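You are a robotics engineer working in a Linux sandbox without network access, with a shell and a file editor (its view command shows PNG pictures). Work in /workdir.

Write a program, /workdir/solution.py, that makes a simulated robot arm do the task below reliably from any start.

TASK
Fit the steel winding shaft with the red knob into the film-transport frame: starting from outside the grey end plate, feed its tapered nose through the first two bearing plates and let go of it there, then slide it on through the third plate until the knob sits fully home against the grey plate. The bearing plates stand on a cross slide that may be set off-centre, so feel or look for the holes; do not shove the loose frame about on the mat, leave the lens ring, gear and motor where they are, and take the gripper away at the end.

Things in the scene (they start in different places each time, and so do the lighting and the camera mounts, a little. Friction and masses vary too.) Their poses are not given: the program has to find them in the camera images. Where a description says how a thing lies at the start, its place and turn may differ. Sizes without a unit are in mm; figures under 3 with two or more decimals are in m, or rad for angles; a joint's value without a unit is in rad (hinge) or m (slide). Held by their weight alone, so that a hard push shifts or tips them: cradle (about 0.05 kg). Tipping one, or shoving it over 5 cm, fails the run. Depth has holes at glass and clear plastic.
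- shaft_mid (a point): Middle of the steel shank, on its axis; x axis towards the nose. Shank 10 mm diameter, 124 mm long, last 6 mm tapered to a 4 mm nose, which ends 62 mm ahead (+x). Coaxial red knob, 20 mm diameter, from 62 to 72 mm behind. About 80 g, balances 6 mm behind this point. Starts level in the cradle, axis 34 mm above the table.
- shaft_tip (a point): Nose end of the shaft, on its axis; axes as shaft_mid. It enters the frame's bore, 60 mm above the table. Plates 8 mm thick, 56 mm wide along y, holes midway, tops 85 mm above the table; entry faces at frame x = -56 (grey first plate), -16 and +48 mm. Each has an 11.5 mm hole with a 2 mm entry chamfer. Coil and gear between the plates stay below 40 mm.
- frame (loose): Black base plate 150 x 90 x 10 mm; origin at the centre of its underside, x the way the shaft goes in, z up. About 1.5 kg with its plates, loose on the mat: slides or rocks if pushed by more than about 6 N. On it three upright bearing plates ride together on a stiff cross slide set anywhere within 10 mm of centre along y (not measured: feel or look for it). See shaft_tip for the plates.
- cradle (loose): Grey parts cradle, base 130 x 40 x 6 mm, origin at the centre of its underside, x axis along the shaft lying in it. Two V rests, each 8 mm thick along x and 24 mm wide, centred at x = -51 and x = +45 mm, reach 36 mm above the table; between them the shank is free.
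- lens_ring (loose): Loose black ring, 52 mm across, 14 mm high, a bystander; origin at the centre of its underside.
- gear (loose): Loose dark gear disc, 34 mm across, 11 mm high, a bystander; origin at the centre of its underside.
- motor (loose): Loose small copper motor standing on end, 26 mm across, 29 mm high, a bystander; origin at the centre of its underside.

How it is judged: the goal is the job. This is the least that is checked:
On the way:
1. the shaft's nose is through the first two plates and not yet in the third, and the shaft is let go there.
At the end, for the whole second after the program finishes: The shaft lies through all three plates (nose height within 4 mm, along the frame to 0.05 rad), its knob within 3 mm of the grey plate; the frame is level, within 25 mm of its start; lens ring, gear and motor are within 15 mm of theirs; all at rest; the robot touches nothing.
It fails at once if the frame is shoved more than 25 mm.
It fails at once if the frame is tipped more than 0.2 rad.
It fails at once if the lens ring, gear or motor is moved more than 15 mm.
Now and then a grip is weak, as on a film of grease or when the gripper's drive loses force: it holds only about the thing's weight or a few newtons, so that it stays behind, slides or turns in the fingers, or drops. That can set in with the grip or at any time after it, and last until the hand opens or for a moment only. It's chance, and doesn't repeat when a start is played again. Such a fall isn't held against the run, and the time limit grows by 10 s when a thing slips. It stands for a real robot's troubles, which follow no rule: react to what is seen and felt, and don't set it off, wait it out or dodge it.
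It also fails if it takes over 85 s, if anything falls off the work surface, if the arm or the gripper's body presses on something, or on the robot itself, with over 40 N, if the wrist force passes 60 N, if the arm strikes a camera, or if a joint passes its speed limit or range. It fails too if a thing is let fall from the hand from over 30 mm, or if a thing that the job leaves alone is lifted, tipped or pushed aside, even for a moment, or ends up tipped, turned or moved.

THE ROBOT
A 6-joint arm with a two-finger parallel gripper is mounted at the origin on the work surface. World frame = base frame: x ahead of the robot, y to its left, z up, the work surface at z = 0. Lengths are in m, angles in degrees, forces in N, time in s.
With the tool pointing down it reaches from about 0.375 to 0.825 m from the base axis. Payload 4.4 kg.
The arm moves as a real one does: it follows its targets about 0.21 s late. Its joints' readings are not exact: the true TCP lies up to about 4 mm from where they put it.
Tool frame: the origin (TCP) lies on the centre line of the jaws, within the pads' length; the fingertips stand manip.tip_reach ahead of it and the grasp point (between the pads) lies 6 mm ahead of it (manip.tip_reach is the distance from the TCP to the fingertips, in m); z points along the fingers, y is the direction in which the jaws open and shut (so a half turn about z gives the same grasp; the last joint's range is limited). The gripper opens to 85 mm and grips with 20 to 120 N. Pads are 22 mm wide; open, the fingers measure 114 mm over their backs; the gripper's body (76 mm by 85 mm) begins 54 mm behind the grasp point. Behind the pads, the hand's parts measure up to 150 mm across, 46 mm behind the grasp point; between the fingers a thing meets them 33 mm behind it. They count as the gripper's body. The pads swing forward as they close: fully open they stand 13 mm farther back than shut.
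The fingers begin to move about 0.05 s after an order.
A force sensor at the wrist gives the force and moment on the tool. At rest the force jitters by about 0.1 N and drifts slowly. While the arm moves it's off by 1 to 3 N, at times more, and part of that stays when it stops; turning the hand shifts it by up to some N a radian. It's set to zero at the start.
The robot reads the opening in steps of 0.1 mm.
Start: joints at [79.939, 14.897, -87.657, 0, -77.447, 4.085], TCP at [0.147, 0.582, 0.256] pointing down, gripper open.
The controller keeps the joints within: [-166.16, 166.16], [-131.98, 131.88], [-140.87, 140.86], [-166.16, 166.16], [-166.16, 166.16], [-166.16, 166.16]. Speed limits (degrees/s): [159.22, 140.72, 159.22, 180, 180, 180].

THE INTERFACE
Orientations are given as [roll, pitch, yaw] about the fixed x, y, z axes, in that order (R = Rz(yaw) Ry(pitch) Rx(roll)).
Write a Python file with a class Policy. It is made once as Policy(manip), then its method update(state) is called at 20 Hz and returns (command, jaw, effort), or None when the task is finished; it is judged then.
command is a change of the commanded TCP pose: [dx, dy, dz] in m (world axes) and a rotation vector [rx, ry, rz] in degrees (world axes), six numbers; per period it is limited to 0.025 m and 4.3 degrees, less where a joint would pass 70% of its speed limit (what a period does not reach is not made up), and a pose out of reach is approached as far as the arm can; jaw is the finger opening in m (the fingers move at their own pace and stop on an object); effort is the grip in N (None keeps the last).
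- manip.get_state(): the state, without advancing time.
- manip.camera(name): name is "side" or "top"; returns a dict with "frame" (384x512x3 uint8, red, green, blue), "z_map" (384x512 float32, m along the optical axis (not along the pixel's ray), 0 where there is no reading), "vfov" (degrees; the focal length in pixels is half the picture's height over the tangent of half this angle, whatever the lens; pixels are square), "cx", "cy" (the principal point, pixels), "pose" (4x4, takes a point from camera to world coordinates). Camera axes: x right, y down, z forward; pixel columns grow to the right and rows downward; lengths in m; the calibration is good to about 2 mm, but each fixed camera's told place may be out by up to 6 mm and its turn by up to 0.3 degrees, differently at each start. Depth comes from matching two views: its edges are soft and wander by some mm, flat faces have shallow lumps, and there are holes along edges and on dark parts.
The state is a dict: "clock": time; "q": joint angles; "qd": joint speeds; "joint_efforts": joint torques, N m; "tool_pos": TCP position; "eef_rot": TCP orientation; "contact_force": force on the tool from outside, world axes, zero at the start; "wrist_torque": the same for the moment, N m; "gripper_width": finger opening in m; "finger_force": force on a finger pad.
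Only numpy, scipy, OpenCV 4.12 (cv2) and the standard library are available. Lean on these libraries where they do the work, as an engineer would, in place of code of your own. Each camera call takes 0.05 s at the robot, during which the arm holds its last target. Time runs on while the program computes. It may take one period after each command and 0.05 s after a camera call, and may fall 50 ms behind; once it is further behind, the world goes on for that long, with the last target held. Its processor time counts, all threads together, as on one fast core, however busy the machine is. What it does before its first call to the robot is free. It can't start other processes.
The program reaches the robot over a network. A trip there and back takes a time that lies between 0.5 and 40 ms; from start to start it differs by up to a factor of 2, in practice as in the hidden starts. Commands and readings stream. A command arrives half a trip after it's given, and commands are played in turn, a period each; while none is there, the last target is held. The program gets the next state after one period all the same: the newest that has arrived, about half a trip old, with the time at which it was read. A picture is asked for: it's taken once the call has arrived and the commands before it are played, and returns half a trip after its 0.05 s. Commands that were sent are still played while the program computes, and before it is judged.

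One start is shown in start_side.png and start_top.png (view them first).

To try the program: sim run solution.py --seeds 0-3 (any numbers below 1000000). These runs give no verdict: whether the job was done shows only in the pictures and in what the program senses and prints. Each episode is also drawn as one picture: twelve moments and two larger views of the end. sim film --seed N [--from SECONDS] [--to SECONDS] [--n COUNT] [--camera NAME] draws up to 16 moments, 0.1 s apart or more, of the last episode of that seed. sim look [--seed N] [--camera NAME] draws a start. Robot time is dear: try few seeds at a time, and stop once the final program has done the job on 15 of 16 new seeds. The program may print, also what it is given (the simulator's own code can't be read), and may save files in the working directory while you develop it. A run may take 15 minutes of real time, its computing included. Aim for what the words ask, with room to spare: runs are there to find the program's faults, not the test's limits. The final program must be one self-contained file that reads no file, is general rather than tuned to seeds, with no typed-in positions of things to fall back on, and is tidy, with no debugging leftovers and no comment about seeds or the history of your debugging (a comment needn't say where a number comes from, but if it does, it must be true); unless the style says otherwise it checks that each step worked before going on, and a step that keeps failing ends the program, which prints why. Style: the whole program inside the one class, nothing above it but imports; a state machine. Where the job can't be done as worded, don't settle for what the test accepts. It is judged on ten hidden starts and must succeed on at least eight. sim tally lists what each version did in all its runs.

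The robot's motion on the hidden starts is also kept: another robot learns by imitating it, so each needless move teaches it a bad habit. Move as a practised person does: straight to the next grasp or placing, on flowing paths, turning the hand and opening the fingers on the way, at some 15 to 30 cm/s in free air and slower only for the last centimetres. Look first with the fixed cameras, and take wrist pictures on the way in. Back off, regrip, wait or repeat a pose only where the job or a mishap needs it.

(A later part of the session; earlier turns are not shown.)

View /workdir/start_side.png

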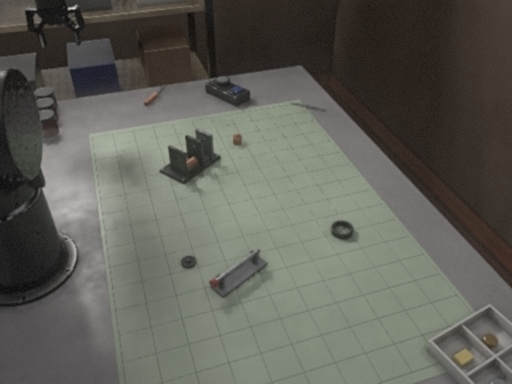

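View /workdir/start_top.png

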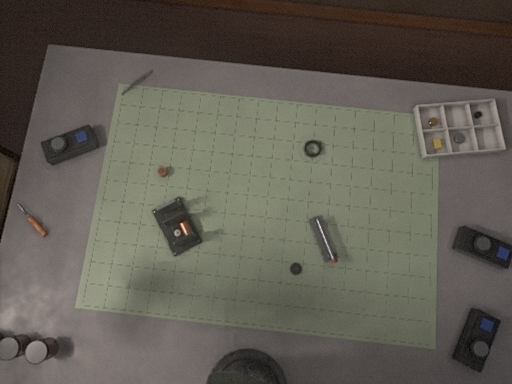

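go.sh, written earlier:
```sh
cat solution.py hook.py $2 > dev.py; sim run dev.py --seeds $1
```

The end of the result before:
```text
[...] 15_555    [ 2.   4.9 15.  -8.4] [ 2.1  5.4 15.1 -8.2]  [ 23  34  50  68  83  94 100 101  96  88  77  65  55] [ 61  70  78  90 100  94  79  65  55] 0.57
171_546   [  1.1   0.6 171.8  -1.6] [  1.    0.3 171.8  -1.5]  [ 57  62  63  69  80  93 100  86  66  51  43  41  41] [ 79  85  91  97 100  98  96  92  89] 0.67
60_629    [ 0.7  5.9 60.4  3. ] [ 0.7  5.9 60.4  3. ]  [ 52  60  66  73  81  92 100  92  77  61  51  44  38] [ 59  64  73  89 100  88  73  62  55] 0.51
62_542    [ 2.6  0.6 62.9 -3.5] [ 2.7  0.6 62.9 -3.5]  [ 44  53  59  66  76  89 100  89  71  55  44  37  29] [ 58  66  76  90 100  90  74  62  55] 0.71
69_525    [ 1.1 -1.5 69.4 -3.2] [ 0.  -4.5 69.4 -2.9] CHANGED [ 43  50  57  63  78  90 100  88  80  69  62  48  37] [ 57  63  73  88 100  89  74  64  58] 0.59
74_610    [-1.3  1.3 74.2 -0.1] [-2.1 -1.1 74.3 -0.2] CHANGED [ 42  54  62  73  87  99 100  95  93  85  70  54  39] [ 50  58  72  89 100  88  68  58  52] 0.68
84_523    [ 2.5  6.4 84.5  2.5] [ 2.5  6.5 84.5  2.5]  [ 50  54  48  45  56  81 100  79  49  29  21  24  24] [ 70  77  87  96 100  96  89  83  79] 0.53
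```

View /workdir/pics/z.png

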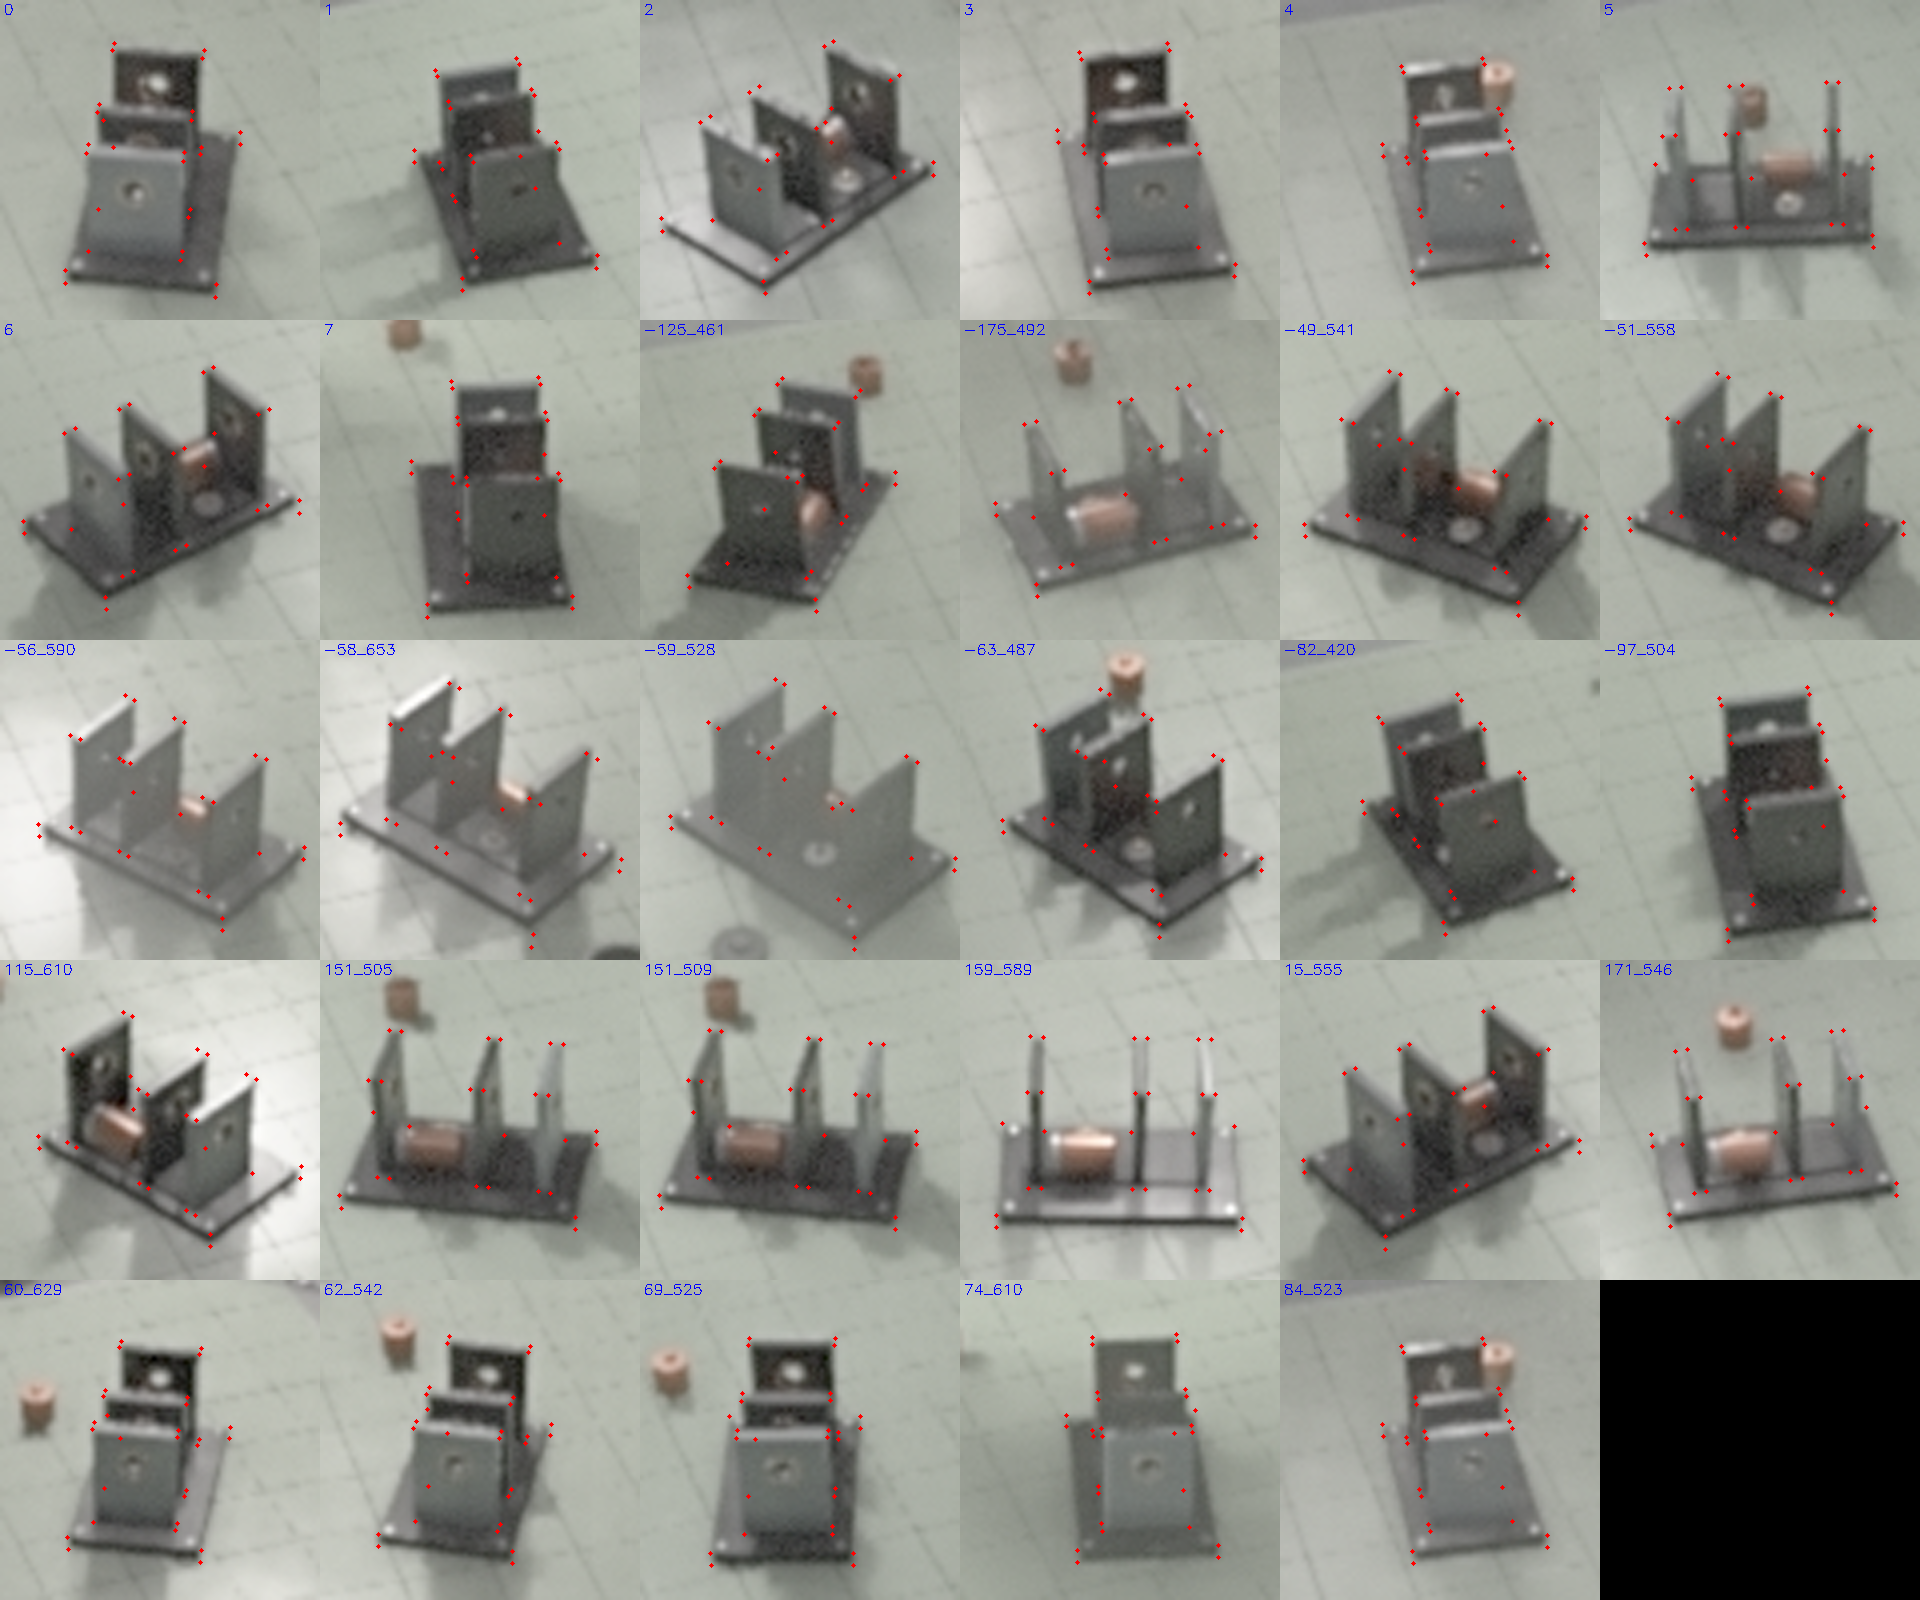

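```bash
cd /workdir && cat solution.py
```

```bash
cd /workdir && cat c8.py go.sh hook.py ed.py; ls data
```

```text
import cv2
import numpy as np
from scipy import optimize
from scipy.spatial.transform import Rotation


class Policy:
    """Fits the winding shaft into the film-transport frame.

    A state machine. Each state is a generator method that yields one motion
    command per period and returns the name of the next state.

        survey > pick > carry > aim > feed > let_go > push > withdraw > done
        after a mishap: back_out, inspect, lay_down, stand_clear

    A hand pose is [x, y, z, yaw, lean]: the grasp point, the heading of the
    hand's x axis, and its lean about the jaw axis. Units are m, rad, N and s.
    """

    # Shaft. Distances along it count from the centre of the knob.
    KNOB_RADIUS = 0.010
    KNOB_HALF = 0.005
    NOSE = 0.129
    GRIP_AT = 0.045             # between the cradle's rear V rest and the balance point
    CRADLE_HEIGHT = 0.034
    MAT_PITCH = 0.042           # lying on knob and shank, the nose points down by this much

    # Frame
    PLATES = (-0.056, -0.016, 0.048)
    BORE_HEIGHT = 0.060
    STANDOFF = 0.020            # nose to grey plate when aiming
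    FEED_DEPTH = 0.064          # nose past the grey plate's face when let go
    SHOVE = 2.1                 # a push above this may slide the frame
    LEAST_DEPTH = 0.055         # full shank diameter through the second plate

    # Feed speed against the nose's depth: slow where it meets the two chamfers
    FEED_SPEEDS = ((-0.009, 0.030), (-0.002, 0.011), (0.010, 0.011), (0.014, 0.040), (0.033, 0.040),
                   (0.040, 0.018), (0.047, 0.018), (0.052, 0.035), (0.058, 0.035), (0.064, 0.015))
    # Push speed against the way left to go: slow at the third chamfer and where the knob lands
    PUSH_SPEEDS = ((0.002, 0.006), (0.009, 0.025), (0.024, 0.025), (0.032, 0.040))

    # Robot
    PERIOD = 0.05
    TCP_BEHIND = 0.006          # TCP behind the grasp point
    PAD_HALF = 0.011
    BEHIND_KNOB = 0.025         # grasp point to knob centre before the push, 9 mm clear
    SENSOR_LEVER = 0.177        # force sensor to grasp point
    WRIST_LEVER = 0.30          # wrist to grasp point, roughly
    INNER_REACH = 0.338         # least wrist radius at bore height, with a margin
    LAST_JOINT = np.radians(155)
    GRIP_FORCE = 30.0
    SPEED = 0.29
    ACCELERATION = 0.7
    TURN_ARM = 0.25             # weighs hand rotation against travel
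    UP = np.array([0.0, 0.0, 1.0])

    # Cameras. The wrist's two round parts: from and to behind the grasp point, and radius for the depth fit
    WRIST_TUBES = ((0.118, 0.150, 0.0362), (0.190, 0.280, 0.0307))
    PICTURE_AGE = 0.04          # of a picture, against the state read right after it
    LEAST_RED = 0.38            # low, as the knob is nearly black against the light

    # Places to try (sideways, upwards) when the nose meets the plate instead of the hole
    PROBES = ((0, 0), (0, 0), (0, 0.006), (0, -0.006), (0.006, 0), (-0.006, 0))
    MOST_VISITS = {"survey": 9, "pick": 5, "inspect": 6, "lay_down": 3, "aim": 14, "feed": 10, "push": 3}

    def __init__(self, manip):
        self.manip = manip
        self.tip = manip.tip_reach - self.TCP_BEHIND    # fingertips ahead of the grasp point
        self.state = "survey"
        self.steps = None
        self.visits = {}
        self.trouble = ""       # the latest mishap, for the final message
        self.now = None         # latest robot state
        self.pose = None        # commanded hand pose
        self.sent = None        # TCP position and hand axes that the controller was last sent to
        self.jaw = 0.085
        self.cameras = {}       # corrected camera poses
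        self.other_reds = {}    # per camera, a mask of the red things that are not the knob
        self.clutter = None     # xy of everything that stands on the table
        self.frame = None       # x, y of the plates' centre line, yaw, slide offset
        self.frame_start = None  # its x, y at the start
        self.shaft = None       # knob centre, yaw and pitch of the shaft lying free
        self.sense = 1          # +1 if the nose points along the hand's x axis, else -1
        self.held = None        # knob centre in the hand's axes
        self.tilt = 0.0         # nose-down pitch of the shaft in the hand
        self.slipped = False    # the shaft may have moved since it was last measured
        self.doubt = 0.0        # added uncertainty of `held` after a slip
        self.bad_picks = 0      # failed picks in a row
        self.misses = 0         # blocked feeds with this grip
        self.false_alarms = 0   # inspections that found the shaft unmoved
        self.short_by = 0.0     # how far before its expected place the last push stopped

    # ------------------------------------------------------------------ state machine

    def update(self, state):
        self.now = state
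        if self.pose is None:
            self.pose, self.sent = self.measured_pose(), self.measured_tool()
        while self.state not in ("done", "failed"):
            if self.steps is None:
                self.visits[self.state] = self.visits.get(self.state, 0) + 1
                if self.visits[self.state] > self.MOST_VISITS.get(self.state, np.inf):
                    self.state = self.fail(f"'{self.state}' keeps failing ({self.trouble})")
                    break
                self.steps = getattr(self, self.state)()
            try:
                return next(self.steps), self.jaw, self.GRIP_FORCE
            except StopIteration as finished:
                self.state, self.steps = finished.value, None
        return None

    def fail(self, why):
        print("Stopped:", why)
        return "failed"

    def mishap(self, what, next_state):
        print(f"{self.now['clock']:.1f} s: {what}")
        self.trouble = what
        return next_state

    def survey(self):
        """Finds the frame and the shaft with both cameras."""
        views = self.both_views()
        if self.frame is None:
            if not self.find_frame(views):
                return self.mishap("the frame is not to be seen", "survey")
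            self.shaft = self.find_shaft(views, untouched=True)
        else:
            self.track_frame(views)
            self.shaft = yield from self.find_resting_shaft(views)
        if self.shaft is None:
            return self.mishap("the shaft is not to be seen", "stand_clear")
        return "let_go" if self.nose_in_bore() > self.LEAST_DEPTH - 0.007 else "pick"

    def pick(self):
        """Comes down over the shank, with a picture on the way to centre the fingers, and grips it."""
        knob, heading, pitch = self.shaft
        grip = knob + (self.GRIP_AT if self.bad_picks < 2 else self.GRIP_AT / 2) * self.axis(heading, pitch)
        self.bad_picks += 1
        yaw, self.sense = self.choose_yaw(grip, heading)
        lean = np.clip(pitch + self.lean_for_reach(), -0.45, 0.45)
        grip[2] = max(grip[2], self.tip + self.PAD_HALF * abs(np.sin(lean)) + 0.001)
        goal = np.r_[grip, yaw, self.sense * lean]
        self.jaw = 0.038
        path = self.route(goal, self.raised(goal, 0.13))
        last = path[-6:]
        stop = yield from self.glide(path[:-6])
        if not stop:
            shift = self.align_cameras(self.picture("side"))
            last[:, :2] += np.minimum(np.arange(1, 7) / 3, 1)[:, None] * shift
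            stop = yield from self.glide(last)
        if stop and self.measured_pose()[2] > goal[2] + 0.005:
            return self.mishap("the hand touched something on the way to the shaft", "stand_clear")
        self.jaw = 0.024
        yield from self.settle(0.003)
        yield from self.close_on_shank()
        if not (self.has_shaft() and self.grip_is_firm()):
            return self.mishap("no firm grip on the shank", "stand_clear")
        pose = self.measured_pose()
        self.held = (self.shaft[0] - pose[:3]) @ self.attitude(pose) * [1, 0, 1]
        self.tilt = pitch - lean
        self.slipped, self.doubt, self.misses, self.false_alarms = False, 0.0, 0, 0
        self.bad_picks = 0
        if self.nose_in_bore():
            out = self.pose - np.r_[(self.nose_in_bore() + self.STANDOFF) * self.axis(heading, pitch), 0, 0]
            yield from self.glide(self.plan([out], speed=0.05), holding=True)
        return "carry"

    def carry(self):
        """Brings the nose in front of the first hole, with a glance at the knob on the way."""
        goal = self.feed_pose(-self.STANDOFF)
        path = self.route(goal, self.raised(goal, 0.15))
        seen = [i for i, pose in enumerate(path) if pose[2] > 0.125 and self.knob_in_sight(pose)]
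        glance = bool(seen) and self.false_alarms < 2
        split = seen[-1] if glance else len(path)
        stop = yield from self.glide(path[:split], holding=True)
        if glance and not stop:
            view = self.picture("side")
            if not self.knob_near(view, self.knob_at(view["hand"]), 0.013):
                return self.mishap("the knob is not where the hand should have it", "inspect")
            stop = yield from self.glide(path[split:], holding=True)
        if stop == "lost":
            return self.mishap("the shaft has left the fingers", "stand_clear")
        if stop:
            return self.mishap("the grip gave way" if stop == "slip" else "the shaft touched something", "inspect")
        return "aim"

    def aim(self):
        """Measures hand and knob in the cameras that measured the frame, which cancels camera and arm errors."""
        yield from self.settle()
        views = [self.picture(name) for name in ("side", "top")]
        self.align_cameras(views[0])
        self.watch_grip()
        if not self.has_shaft():
            return self.mishap("the shaft has left the fingers", "stand_clear")
        if self.slipped or (not self.check_knob(views) and self.false_alarms < 2):
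            return self.mishap("the shaft may have moved in the fingers", "inspect")
        return "feed"

    def feed(self):
        """Feeds the nose through two plates, giving way to what it feels; backs out if it is blocked."""
        axes = self.turn(self.frame[2])
        offset = ((self.feed_pose(0.0) - self.pose)[:3] @ axes + np.r_[0, self.PROBES[self.misses]]) * [0, 1, 1]
        free, depths = [], [self.depth(self.measured_pose())]
        speed, shoved, square_on = np.inf, 0.0, 0
        while self.depth(self.pose) < self.FEED_DEPTH:
            self.watch_grip()
            if not self.has_shaft():
                return self.mishap("the shaft has left the fingers", "stand_clear")
            depth = self.depth(self.measured_pose())
            if depth < -0.007 or not free:
                free.append(self.wrench())
            rest = np.mean(free[-8:], 0)
            force = self.felt(rest) @ axes
            resistance = -force[0]
            shoved += max(depth - depths[-1], 0.0) * (resistance > self.SHOVE)
            square_on = square_on + 1 if resistance > max(1.5, 3.5 * np.hypot(*force[1:])) else 0
            depths.append(depth)
            if square_on >= 3 or shoved > 0.004 or (len(depths) > 30 and depth - depths[-30] < 0.001):
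                if depth > self.LEAST_DEPTH:
                    break
                if square_on >= 3 and depth < 0.015:
                    self.frame[:2] += depth * axes[:2, 0]       # that is where the plate's face is
                self.misses += 1
                return self.mishap(f"the nose is blocked {1000 * depth:.0f} mm into the frame", "back_out")
            limit = np.interp(self.depth(self.pose), *zip(*self.FEED_SPEEDS))
            if self.misses and -0.007 < depth < 0.004:
                limit = 0.006
            speed = min(limit, 0.006 if resistance > 1.3 else speed + 0.0025)
            advance = speed * np.clip((self.SHOVE - resistance) / 0.6, -1.0, 1.0)
            if square_on >= 2:
                advance = -(self.depth(self.pose) - depth) / self.PERIOD    # take back the lag
            give = self.give(force[1:], 0.35, 0.002, 0.005)
            lead = ((self.pose - self.measured_pose())[:3] @ axes)[1:]
            give[np.sign(give) * lead > 0.002] = 0.0        # a sticking joint has yet to catch up
            move = np.r_[advance, give] * self.PERIOD + 0.35 * offset
            offset *= 0.65
            pose = self.pose + np.r_[axes @ move, 0, 0]
            yield self.step(self.swivel(pose, rest) if depth > 0.042 else pose)
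        yield from self.settle(0.002)
        depth = self.depth(self.measured_pose())
        seen = self.depth_seen(self.picture("side" if self.knob_in_sight(self.pose) else "top"), depth)
        if seen is not None and seen < min(self.LEAST_DEPTH, depth - 0.006):
            self.slipped = True
            return self.mishap("the shaft has slid back in the fingers", "back_out")
        return "let_go"

    def let_go(self):
        """Opens the fingers, draws them back past the knob and shuts them behind it."""
        forward = self.axis(self.frame[2])
        if self.held is not None:
            self.jaw = 0.040
            if not (yield from self.wait_for(lambda: self.now["gripper_width"] > 0.018)):
                return self.fail("the fingers do not open")
            goal = self.pose.copy()
            goal[:3] = self.knob_at(self.pose) - forward * self.BEHIND_KNOB - 0.003 * self.UP
            self.held = None
            path = self.plan([goal], speed=0.15)
        else:
            behind = self.shaft[0] - forward * (self.BEHIND_KNOB + 0.003) - 0.003 * self.UP
            yaw, self.sense = self.choose_yaw(behind, self.frame[2])
            goal = np.r_[behind, yaw, self.sense * self.lean_for_reach()]
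            self.jaw = 0.0
            path = self.route(goal, self.raised(goal, 0.14))
        if (yield from self.glide(path)):
            return self.mishap("the hand caught on the way behind the knob", "stand_clear")
        yield from self.settle(0.004)
        self.jaw = 0.0
        if not (yield from self.wait_for(lambda: self.now["gripper_width"] < 0.008)):
            return self.mishap("the fingers have shut on the knob", "stand_clear")
        return "push"

    def push(self):
        """Pushes the knob with the side of the shut fingers until it meets the grey plate."""
        axes = self.turn(self.frame[2])
        home = self.bore_point(-2 * self.KNOB_HALF - self.PAD_HALF)
        rest = yield from self.rest_wrench()
        speed, pressed, shoved = 0.02, 0, 0.0
        self.short_by = (home - self.measured_pose()[:3]) @ axes[:, 0]
        while pressed < (2 if self.short_by < 0.006 else 12) and shoved < 0.004:
            left = (home - self.measured_pose()[:3]) @ axes[:, 0]
            if left < -0.007:
                return self.mishap("the knob was not felt", "stand_clear")
            force = self.felt(rest) @ axes
            resistance = -force[0]
            pressed = pressed + 1 if resistance > 1.4 else 0
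            shoved += max(self.short_by - left, 0.0) * (resistance > self.SHOVE)
            self.short_by = left
            limit = np.interp((home - self.pose[:3]) @ axes[:, 0], *zip(*self.PUSH_SPEEDS))
< truncated lines 290-865 >
...t=4)
            return canvas

        def shrink(canvas):
            small = cv2.resize(canvas.astype(np.float32), image.shape[::-1], interpolation=cv2.INTER_AREA)
            return cv2.GaussianBlur(small, (0, 0), 0.5)

        numbers = paint(frame, np.arange(shades))
        cover = band(np.dstack([shrink(numbers == number) for number in range(shades)]))
        seen = band(image)[:, 0]
        weight = np.ones(image.size)
        for _ in range(3):
            shade = np.linalg.solve(cover.T * weight @ cover + 0.02 * np.eye(shades), cover.T * weight @ seen)
            residual = seen - cover @ shade
            weight = 1 / (1 + (residual / 3.0) ** 2)
        if units is None:
            return np.sum(np.hypot(seen, 3.0) - np.hypot(residual, 3.0))
        shade = np.clip(shade + 128, 0, 255)
        slopes = [band(shrink(paint(frame + unit, shade)) - shrink(paint(frame - unit, shade))) / 2
                  for unit in np.diag(units)]
        terms = np.hstack(slopes + [cover])
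        covariance = np.linalg.inv(terms.T * weight @ terms + 0.02 * np.eye(4 + shades))
        matrix = np.linalg.inv(covariance[:4, :4])
        return matrix, matrix @ (covariance @ (terms.T * weight @ residual))[:4]

    # ------------------------------------------------------------------ seeing the shaft

    def redness(self, view):
        """How much redder each pixel is than its surroundings."""
        if "redness" not in view:
            rgb = view["rgb"]
            red = (rgb @ np.float32([1, -1.6, 0.6])) / np.sqrt(rgb @ np.float32([1, 1, 1]) + 30)
            red = cv2.GaussianBlur(red, (0, 0), 1.1)
            around = cv2.medianBlur(np.clip(128 + 50 * red, 0, 255).astype(np.uint8), 25)
            view["redness"] = red - (around - 127.5).astype(np.float32) / 50
        return view["redness"]

    def red_spots(self, view):
        """Red blobs, other than those known not to be the knob, as (pixel, area, copper).

        `copper` is lower for the knob than for the coil and the motor.
        """
        if "spots" not in view:
            red = self.redness(view)
            peaks = (red > self.LEAST_RED) & (red == cv2.dilate(red, np.ones((9, 9), np.uint8)))
            peaks &= ~self.other_reds.get(view["name"], np.zeros_like(peaks))
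            view["spots"] = []
            for row, column in np.argwhere(peaks[9:-9, 9:-9]):
                window = np.s_[row:row + 19, column:column + 19]
                level = red[window] / red[window][9, 9]
                labels = cv2.connectedComponents((level > 0.45).astype(np.uint8))[1]
                blob = labels == labels[9, 9]
                weight = np.minimum(level[blob], 0.75) - 0.45
                pixel = weight @ np.argwhere(blob)[:, ::-1] / weight.sum() + (column, row)
                r, g, b = view["rgb"][window][blob & (level > 0.8)].mean(0)
                if r > max(g, b) + 2 and blob.sum() >= 12:
                    view["spots"].append((pixel, blob.sum(), (g - b) / (r - g)))
        return view["spots"]

    def knob_pixel(self, view, spot, place, direction):
        """The knob's centre, from its outline: the red spot alone leans towards the lit side."""
        angles = np.linspace(0, 2 * np.pi, 32, endpoint=False)[:, None]
        across = np.linalg.svd(direction[None])[2][1:]
        rim = place + self.KNOB_RADIUS * (np.cos(angles) * across[0] + np.sin(angles) * across[1])
        ends = self.project(view, np.r_[rim + self.KNOB_HALF * direction, rim - self.KNOB_HALF * direction])
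        hull = cv2.convexHull((ends - self.project(view, place)).astype(np.float32))[:, 0]
        sides = np.roll(hull, -1, 0) - hull
        lengths = np.linalg.norm(sides, axis=1)
        marks = np.linspace(0, lengths.sum(), 40, endpoint=False)
        k = np.searchsorted(np.cumsum(lengths), marks, side="right")
        along = sides[k] / lengths[k, None]
        outline = hull[k + 1 - len(hull)] - along * (np.cumsum(lengths)[k] - marks)[:, None]
        outward = along[:, ::-1] * [1, -1]
        outward *= np.sign((outward * outline).sum(1))[:, None]
        centres = spot[0] + (np.indices((17, 17)).reshape(2, -1).T - 8) / 4
        outside, inside = (centres[:, None] + outline + step * outward for step in (0.8, -0.8))
        grey, red = np.sqrt(view["grey"]), self.redness(view)
        edge = np.tanh(np.abs(self.sample(grey, outside) - self.sample(grey, inside)) / 2).mean(1)
        tint = (self.sample(red, inside) - self.sample(red, outside)).mean(1)
        return centres[np.argmax(edge + 0.5 * tint / tint.max())]

    def knob_near(self, view, place, radius):
        """The red spot nearest to where `place` appears, if within `radius` of it."""
        expected = self.project(view, place)
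        spot = min(self.red_spots(view), key=lambda spot: np.linalg.norm(spot[0] - expected), default=None)
        scale = view["focal"] / self.in_camera(view, place)[2]
        return spot if spot and np.linalg.norm(spot[0] - expected) < radius * scale else None

    def share_seen(self, view, spot, place, direction):
        """The spot's area as a share of the whole knob's outline."""
        sight = place - self.eye(view)
        end_on = abs(sight @ direction) / np.linalg.norm(sight)
        area = np.pi * self.KNOB_RADIUS ** 2 * end_on + 4 * self.KNOB_RADIUS * self.KNOB_HALF * np.sqrt(1 - end_on ** 2)
        return spot[1] / (area * (view["focal"] / self.in_camera(view, place)[2]) ** 2)

    def locate(self, sightings, guess, spread):
        """The place that best fits (view, pixel, noise) sightings and a guess, and the squared misfit.

        The columns of `spread` are the guess's standard errors.
        """
        def misfit(offset):
            place = guess + spread @ offset
            errors = [(self.project(view, place) - pixel) / noise for view, pixel, noise in sightings]
            return np.concatenate([offset] + errors)

        fit = optimize.least_squares(misfit, np.zeros(spread.shape[1]), method="lm")
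        return guess + spread @ fit.x, 2 * fit.cost

    def hidden_by_hand(self, eye, pose, points):
        """Whether the fingers or the gripper's body lie between `points` and the camera."""
        sight = eye - points
        sight /= np.linalg.norm(sight, axis=-1, keepdims=True)
        along = points[..., None, :] + np.arange(0, 0.16, 0.008)[:, None] * sight[..., None, :]
        x, y, z = np.moveaxis(np.abs((along - pose[:3]) @ self.attitude(pose) + 0.02 * self.UP), -1, 0)
        fingers = (x < 0.017) & (y < np.interp(z, (0.03, 0.075), (0.02, 0.07))) & (along[..., 2] > pose[2] - 0.02)
        return (fingers | ((z > 0.07) & (np.hypot(x, y) < 0.048))).any(-1)

    def knob_in_sight(self, pose):
        rim = self.knob_at(pose) + 0.007 * np.r_[np.eye(3), -np.eye(3)]
        return not self.hidden_by_hand(self.cameras["side"][:3, 3], pose, rim).any()

    def shank_profiles(self, view, knob, directions, pose=None):
        """For each direction from the knob: the brightness slope across the shank, averaged along it."""
        stations = np.arange(0.016, self.NOSE - 0.006, 0.003)
        points = knob + directions[:, None] * stations[:, None]
        pixels = self.project(view, points)
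        run = pixels[:, -1] - pixels[:, 0]
        across = run[:, ::-1] * [-1, 1] / np.linalg.norm(run, axis=1, keepdims=True)
        across *= view["focal"] / self.in_camera(view, knob)[2]
        offsets = np.linspace(-0.008, 0.008, 9)
        strip = self.sample(np.sqrt(view["grey"]), pixels[:, :, None] + across[:, None, None] * offsets[:, None])
        slope = np.tanh(np.diff(strip, axis=2))
        if pose is not None:
            slope[self.hidden_by_hand(self.eye(view), pose, points)] = 0
        return slope.mean(1)

    def shank_score(self, view, knob, directions, pose=None):
        """How clearly a rod, with an edge on either side, runs from the knob in each direction."""
        profile = self.shank_profiles(view, knob, directions, pose)
        return np.sqrt((np.maximum(profile, 0) ** 2).sum(1) * (np.minimum(profile, 0) ** 2).sum(1)) ** 0.5

    def find_shaft(self, views, untouched=False):
        """Knob centre, heading and pitch of the free shaft, or None."""
        pairs = []
        for top in self.red_spots(views[0]):
            ray = self.rays(views[0], top[0])
            line = self.eye(views[0]) + ray * (np.arange(0, 0.11, 0.004)[:, None] - self.eye(views[0])[2]) / ray[2]
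            if not 0.3 < np.hypot(*line[0, :2]) < 0.9 or self.share_seen(views[0], top, line[0], self.UP) > 2.8:
                continue
            if not untouched:       # as a last choice: on the mat, hidden from the side camera
                knob = line[np.argmin(np.abs(line[:, 2] - self.KNOB_RADIUS))]
                pairs.append((top[2] + 1.0, knob, [(views[0], top[0], 1.0)]))
            for side in self.red_spots(views[1]):
                gaps = np.linalg.norm(self.project(views[1], line) - side[0], axis=1)
                knob = line[gaps.argmin()]
                if gaps.min() < 6 and (not untouched or abs(knob[2] - self.CRADLE_HEIGHT) < 0.011):
                    pairs.append((top[2] + side[2], knob, [(views[0], top[0], 1.0), (views[1], side[0], 1.0)]))
        best_score, best = 0.6, None
        for _, knob, sightings in sorted(pairs, key=lambda pair: pair[0])[:3]:
            score, shaft = self.trace_shaft(sightings, knob, untouched)
            if score > best_score:
                best_score, best = score, shaft
            if best_score > 1.3:
                break
        if untouched and best:
            for view in views:
                reds = (self.redness(view) > self.LEAST_RED).astype(np.uint8)
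                cv2.circle(reds, np.rint(self.project(view, best[0])).astype(int).tolist(), 12, 0, -1)
                self.other_reds[view["name"]] = cv2.dilate(reds, np.ones((3, 3), np.uint8)) > 0
        return best

    def trace_shaft(self, sightings, guess, in_cradle):
        """Follows the shank from a sighted knob. Returns how clear it is, and the shaft."""
        def best_direction(headings, pitches):
            heading, pitch = (grid.ravel() for grid in np.meshgrid(headings, pitches))
            score = sum(self.shank_score(view, knob, self.axis(heading, pitch)) for view, _, _ in sightings)
            score[knob[2] - self.NOSE * np.sin(pitch) < -0.003] = 0
            return heading[score.argmax()], pitch[score.argmax()], score.max()

        knob, _ = self.locate(sightings, guess, 0.05 * np.eye(3))
        pitches = 0.06 * (np.arange(-1, 2) if in_cradle else np.arange(-9, 10))
        heading, pitch, _ = best_direction(np.arange(-np.pi, np.pi, 0.035), pitches)
        fine = np.linspace(-1, 1, 21)
        heading, pitch, score = best_direction(heading + 0.05 * fine, pitch + 0.08 * fine)
        for height, rest_pitch in ((self.CRADLE_HEIGHT, 0.0), (self.KNOB_RADIUS, self.MAT_PITCH)):
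            if in_cradle or abs(knob[2] - height) < 0.008:
                if in_cradle or best_direction(heading + 0.08 * fine, [rest_pitch])[2] > 0.85 * score:
                    knob, _ = self.locate(sightings, np.r_[knob[:2], height], 0.05 * np.eye(3)[:, :2])
                    heading, pitch, score = best_direction(heading + 0.08 * fine, [rest_pitch])
                    break
        return score, (knob, heading, pitch)

    def find_resting_shaft(self, views):
        """Like find_shaft, but follows a rolling shaft until it lies still. It may also lie in the bore."""
        depth = self.depth_seen(views[0], self.NOSE - self.KNOB_HALF)
        shaft = self.find_shaft(views)
        if shaft is None and depth is not None:
            return self.bore_point(depth - self.NOSE), self.frame[2], 0.0
        for _ in range(20):
            if shaft is None:
                break
            yield np.zeros(6)
            before, shaft = shaft, self.find_shaft(self.both_views())
            if shaft is not None and np.linalg.norm((shaft[0] - before[0])[:2]) < 0.0012:
                break
        return shaft

    def check_knob(self, views):
        """Refines the knob's place in the hand. False if it is too far off for the shaft not to have slipped."""
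        pose = views[0]["hand"]
        expected, direction = self.knob_at(pose), self.held_axis(pose)
        sightings = []
        for view in views:
            spot = self.knob_near(view, expected, 0.02)
            in_sight = view["name"] == "side" and self.knob_in_sight(pose)
            if in_sight and not spot:
                return False
            if in_sight or (spot and self.share_seen(view, spot, expected, direction) > 0.95):
                sightings.append((view, self.knob_pixel(view, spot, expected, direction), 0.6 if in_sight else 0.9))
        spread = self.turn(pose[3]) * np.add([0.002, 0.0015, 0.0012], self.doubt)
        knob, misfit = self.locate(sightings, expected, spread)
        if misfit > 11:
            return False
        self.held = (knob - pose[:3]) @ self.attitude(pose)
        return True

    def measure_held(self, view):
        """Measures from scratch how the shaft sits in the fingers, seen side-on. False if it cannot be made out."""
        pose = view["hand"]
        axes = self.attitude(pose)
        best_score, best = 0.1, None
        for spot in self.red_spots(view):
            pixel = spot[0]
            for _ in range(2):
                knob, _ = self.locate([(view, pixel, 0.5)], pose[:3], axes[:, [0, 2]])
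                held = (knob - pose[:3]) @ axes
                if np.linalg.norm(held) > 0.13:
                    break
                tilts = np.arctan2(held[2], -self.sense * held[0]) + np.arange(-0.7, 0.7, 0.004)
                scores = self.shank_score(view, knob, self.held_axis(pose, tilts), pose)
                tilt = tilts[scores.argmax()]
                pixel = self.knob_pixel(view, spot, knob, self.held_axis(pose, tilt))
            else:
                if scores.max() > best_score:
                    best_score, best = scores.max(), (held, tilt)
        if best is None:
            return False
        self.false_alarms += np.linalg.norm(best[0] - self.held) < 0.005 and abs(best[1] - self.tilt) < 0.04
        self.held, self.tilt = best
        self.slipped, self.doubt = False, 0.001
        return True

    def depth_seen(self, view, expected):
        """The nose's depth in the bore as told by the knob, or None if the knob is hidden."""
        forward = self.axis(self.frame[2])
        place = self.bore_point(expected - self.NOSE)
        spot = self.knob_near(view, place - 0.035 * forward, 0.055)
        if not spot or self.share_seen(view, spot, place, forward) < 0.45:
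            return None
        pixel = self.knob_pixel(view, spot, place, forward)
        knob, misfit = self.locate([(view, pixel, 1.0)], place, self.turn(self.frame[2]) * [0.05, 0.002, 0.002])
        return expected + (knob - place) @ forward if misfit < 25 else None
```

```text
import pickle,numpy as np,glob,cv2,time,solution,v1
from v import load
np.set_printoptions(suppress=True,linewidth=220,precision=1)
class M:
    tip_reach=.025
    def __init__(s,d=None): s.d=d;s.k=0
    def camera(s,n): s.k+=1;return s.d[n][s.k%2]
    def get_state(s): return s.d['st']
def sets():
    for i in range(8):
        d=load(i);p=v1.Policy(M(d));p.now=d['st'];V=p.both_views();yield str(i),V,p.cameras
    for f in sorted(glob.glob('data/r*.pkl')):
        V=[x[1] for x in pickle.load(open(f,'rb'))[1][:2]]
        for v in V: v['rgb']=v['rgb'].astype(np.float32);v['grey']=cv2.cvtColor(v['rgb'],cv2.COLOR_RGB2GRAY);v['depth']=v['depth']/1e4
        yield f[6:-4],V,{v['name']:v['cam'] for v in V}
ims=[]
for n,V,C in sets():
    o=[]
    for mod in(v1,solution):
        p=mod.Policy(M());p.cameras={k:c.copy() for k,c in C.items()};t=time.time();p.find_frame(V);t=time.time()-t
        o.append(np.r_[(p.cameras['side']-C['side'])[:2,3]*2000,p.frame[2]*57.3,p.frame[3]*1000])
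    s=p.frame[:2]-p.eye(V[1])[:2];s/=np.linalg.norm(s)
    g=np.array([p.compare_frame(V[1],p.frame+np.r_[s*d,0,0],.6) for d in np.arange(-6,7)*.0025])
    y=p.turn(p.frame[2])[:2,1];h=np.array([sum(p.compare_frame(v,p.frame+np.r_[y*d,0,d],.6) for v in V) for d in np.arange(-4,5)*.0025])
    print(n.ljust(9),o[0],o[1],'CHANGED' if abs(o[0]-o[1]).max()>1.5 else '',(g/g[6]*100).astype(int),(h/h[4]*100).astype(int),round(t,2))
    v=V[1];polys=p.frame_faces(v,p.frame)[1];u,w=polys.reshape(-1,2).mean(0).astype(int)-40
    im=cv2.resize((255*(v['rgb'][w:w+80,u:u+80,::-1]/255)**.6).astype(np.uint8),None,fx=4,fy=4,interpolation=cv2.INTER_CUBIC)
    for q in polys:
        for a in q: cv2.circle(im,tuple(((a-[u,w]+.5)*4).astype(int)),2,(0,0,255),-1)
    cv2.putText(im,n,(3,14),0,.5,(255,0,0));ims.append(im)
while len(ims)%6: ims.append(ims[0]*0)
cv2.imwrite('pics/z.png',np.vstack([np.hstack(ims[k:k+6]) for k in range(0,len(ims),6)]))
cat solution.py hook.py $2 > dev.py; sim run dev.py --seeds $1


import pickle, os
Base = Policy
class Policy(Base):
    def __init__(s, m):
        s.log=[]; s.pics=[]; s.last=None; s.line=[]
        Base.__init__(s, m)
    def picture(s, name, count=1):
        v=Base.picture(s,name,count)
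        s.pics.append((s.state,dict(name=name,hand=v['hand'],axes=v['axes'],focal=v['focal'],centre=v['centre'],rgb=v['rgb'].round().astype(np.uint8),depth=(v['depth']*1e4).astype(np.uint16),cam=s.cameras[name].copy()),s.now,s.snap())); return v
    def snap(s):
        return {k:(np.copy(x) if isinstance(x,np.ndarray) else x) for k,x in s.__dict__.items() if k in('pose','frame','shaft','sense','held','tilt','slipped','doubt')}
    def check_knob(s,v):
        h=s.held.copy();r=Base.check_knob(s,v)
        print('  aim',r,'held',(h*1000).round(1),'d',((s.held-h)*1000).round(1),'misfit %.1f n %d'%s.mf,'sight',s.knob_in_sight(s.pose));return r
    def locate(s,a,b,c):
        r=Base.locate(s,a,b,c);s.mf=(r[1],len(a));return r
    def measure_held(s,v):
        t=s.tilt;r=Base.measure_held(s,v);print('  measure',r,(s.held*1000).round(1),'tilt %.1f->%.1f'%(t*57.3,s.tilt*57.3));return r
    def align_cameras(s,v):
        r=Base.align_cameras(s,v);print('  align',s.state,(r*1000).round(1));return r
    def depth_seen(s,v,e):
        r=Base.depth_seen(s,v,e);print('  depth exp %.1f seen'%(e*1000),r and round(r*1000,1),'short %.1f'%(s.short_by*1000));return r
    def track_frame(s,v):
        f=s.frame.copy();Base.track_frame(s,v);print('  frame moved',((s.frame-f)*[1000,1000,57.3,1000]).round(1)[:3])
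    def sabotage(s,r): return r
    def update(s, st):
        r=Base.update(s, st)
        if r is not None: r=s.sabotage(r)
        if s.state!=s.last: s.line.append('%s@%.1f'%(s.state,st['clock'])); s.last=s.state
        s.log.append((s.state,st,s.snap()))
        if st['clock']>80: r=None
        if r is None:
            n='%d_%d'%(s.log[5][2]['frame'][2]*57.3,s.log[5][2]['frame'][0]*1000) if s.frame is not None else 'x'
            print('  id',n,' '.join(s.line))
            pickle.dump((s.log,s.pics[:55],s.cameras),open('/workdir/data/r%s.pkl'%n,'wb'))
        return r
import re
class Ed:
    def __init__(e): e.s=open('solution.py').read()
    def rep(e,a,b):
        assert e.s.count(a)==1,(e.s.count(a),a); e.s=e.s.replace(a,b)
    def meth(e,name,new):
        m=re.search(r'    def %s\(self.*?(?=\n\n    (def |@|# ---)|\Z)'%name,e.s,re.S); e.s=e.s[:m.start()]+new.strip('\n')+e.s[m.end():]
    def save(e): open('solution.py','w').write(e.s.rstrip('\n')+'\n')
c0.pkl
c1.pkl
c2.pkl
c3.pkl
c4.pkl
c5.pkl
c6.pkl
c7.pkl
e342.pkl
e80.pkl
r-125_461.pkl
r-175_492.pkl
r-49_541.pkl
r-51_558.pkl
r-56_590.pkl
r-58_653.pkl
r-59_528.pkl
r-63_487.pkl
r-82_420.pkl
r-97_504.pkl
r115_610.pkl
r151_505.pkl
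r151_509.pkl
r159_589.pkl
r15_555.pkl
r171_546.pkl
r60_629.pkl
r62_542.pkl
r69_525.pkl
r74_610.pkl
r84_523.pkl
```

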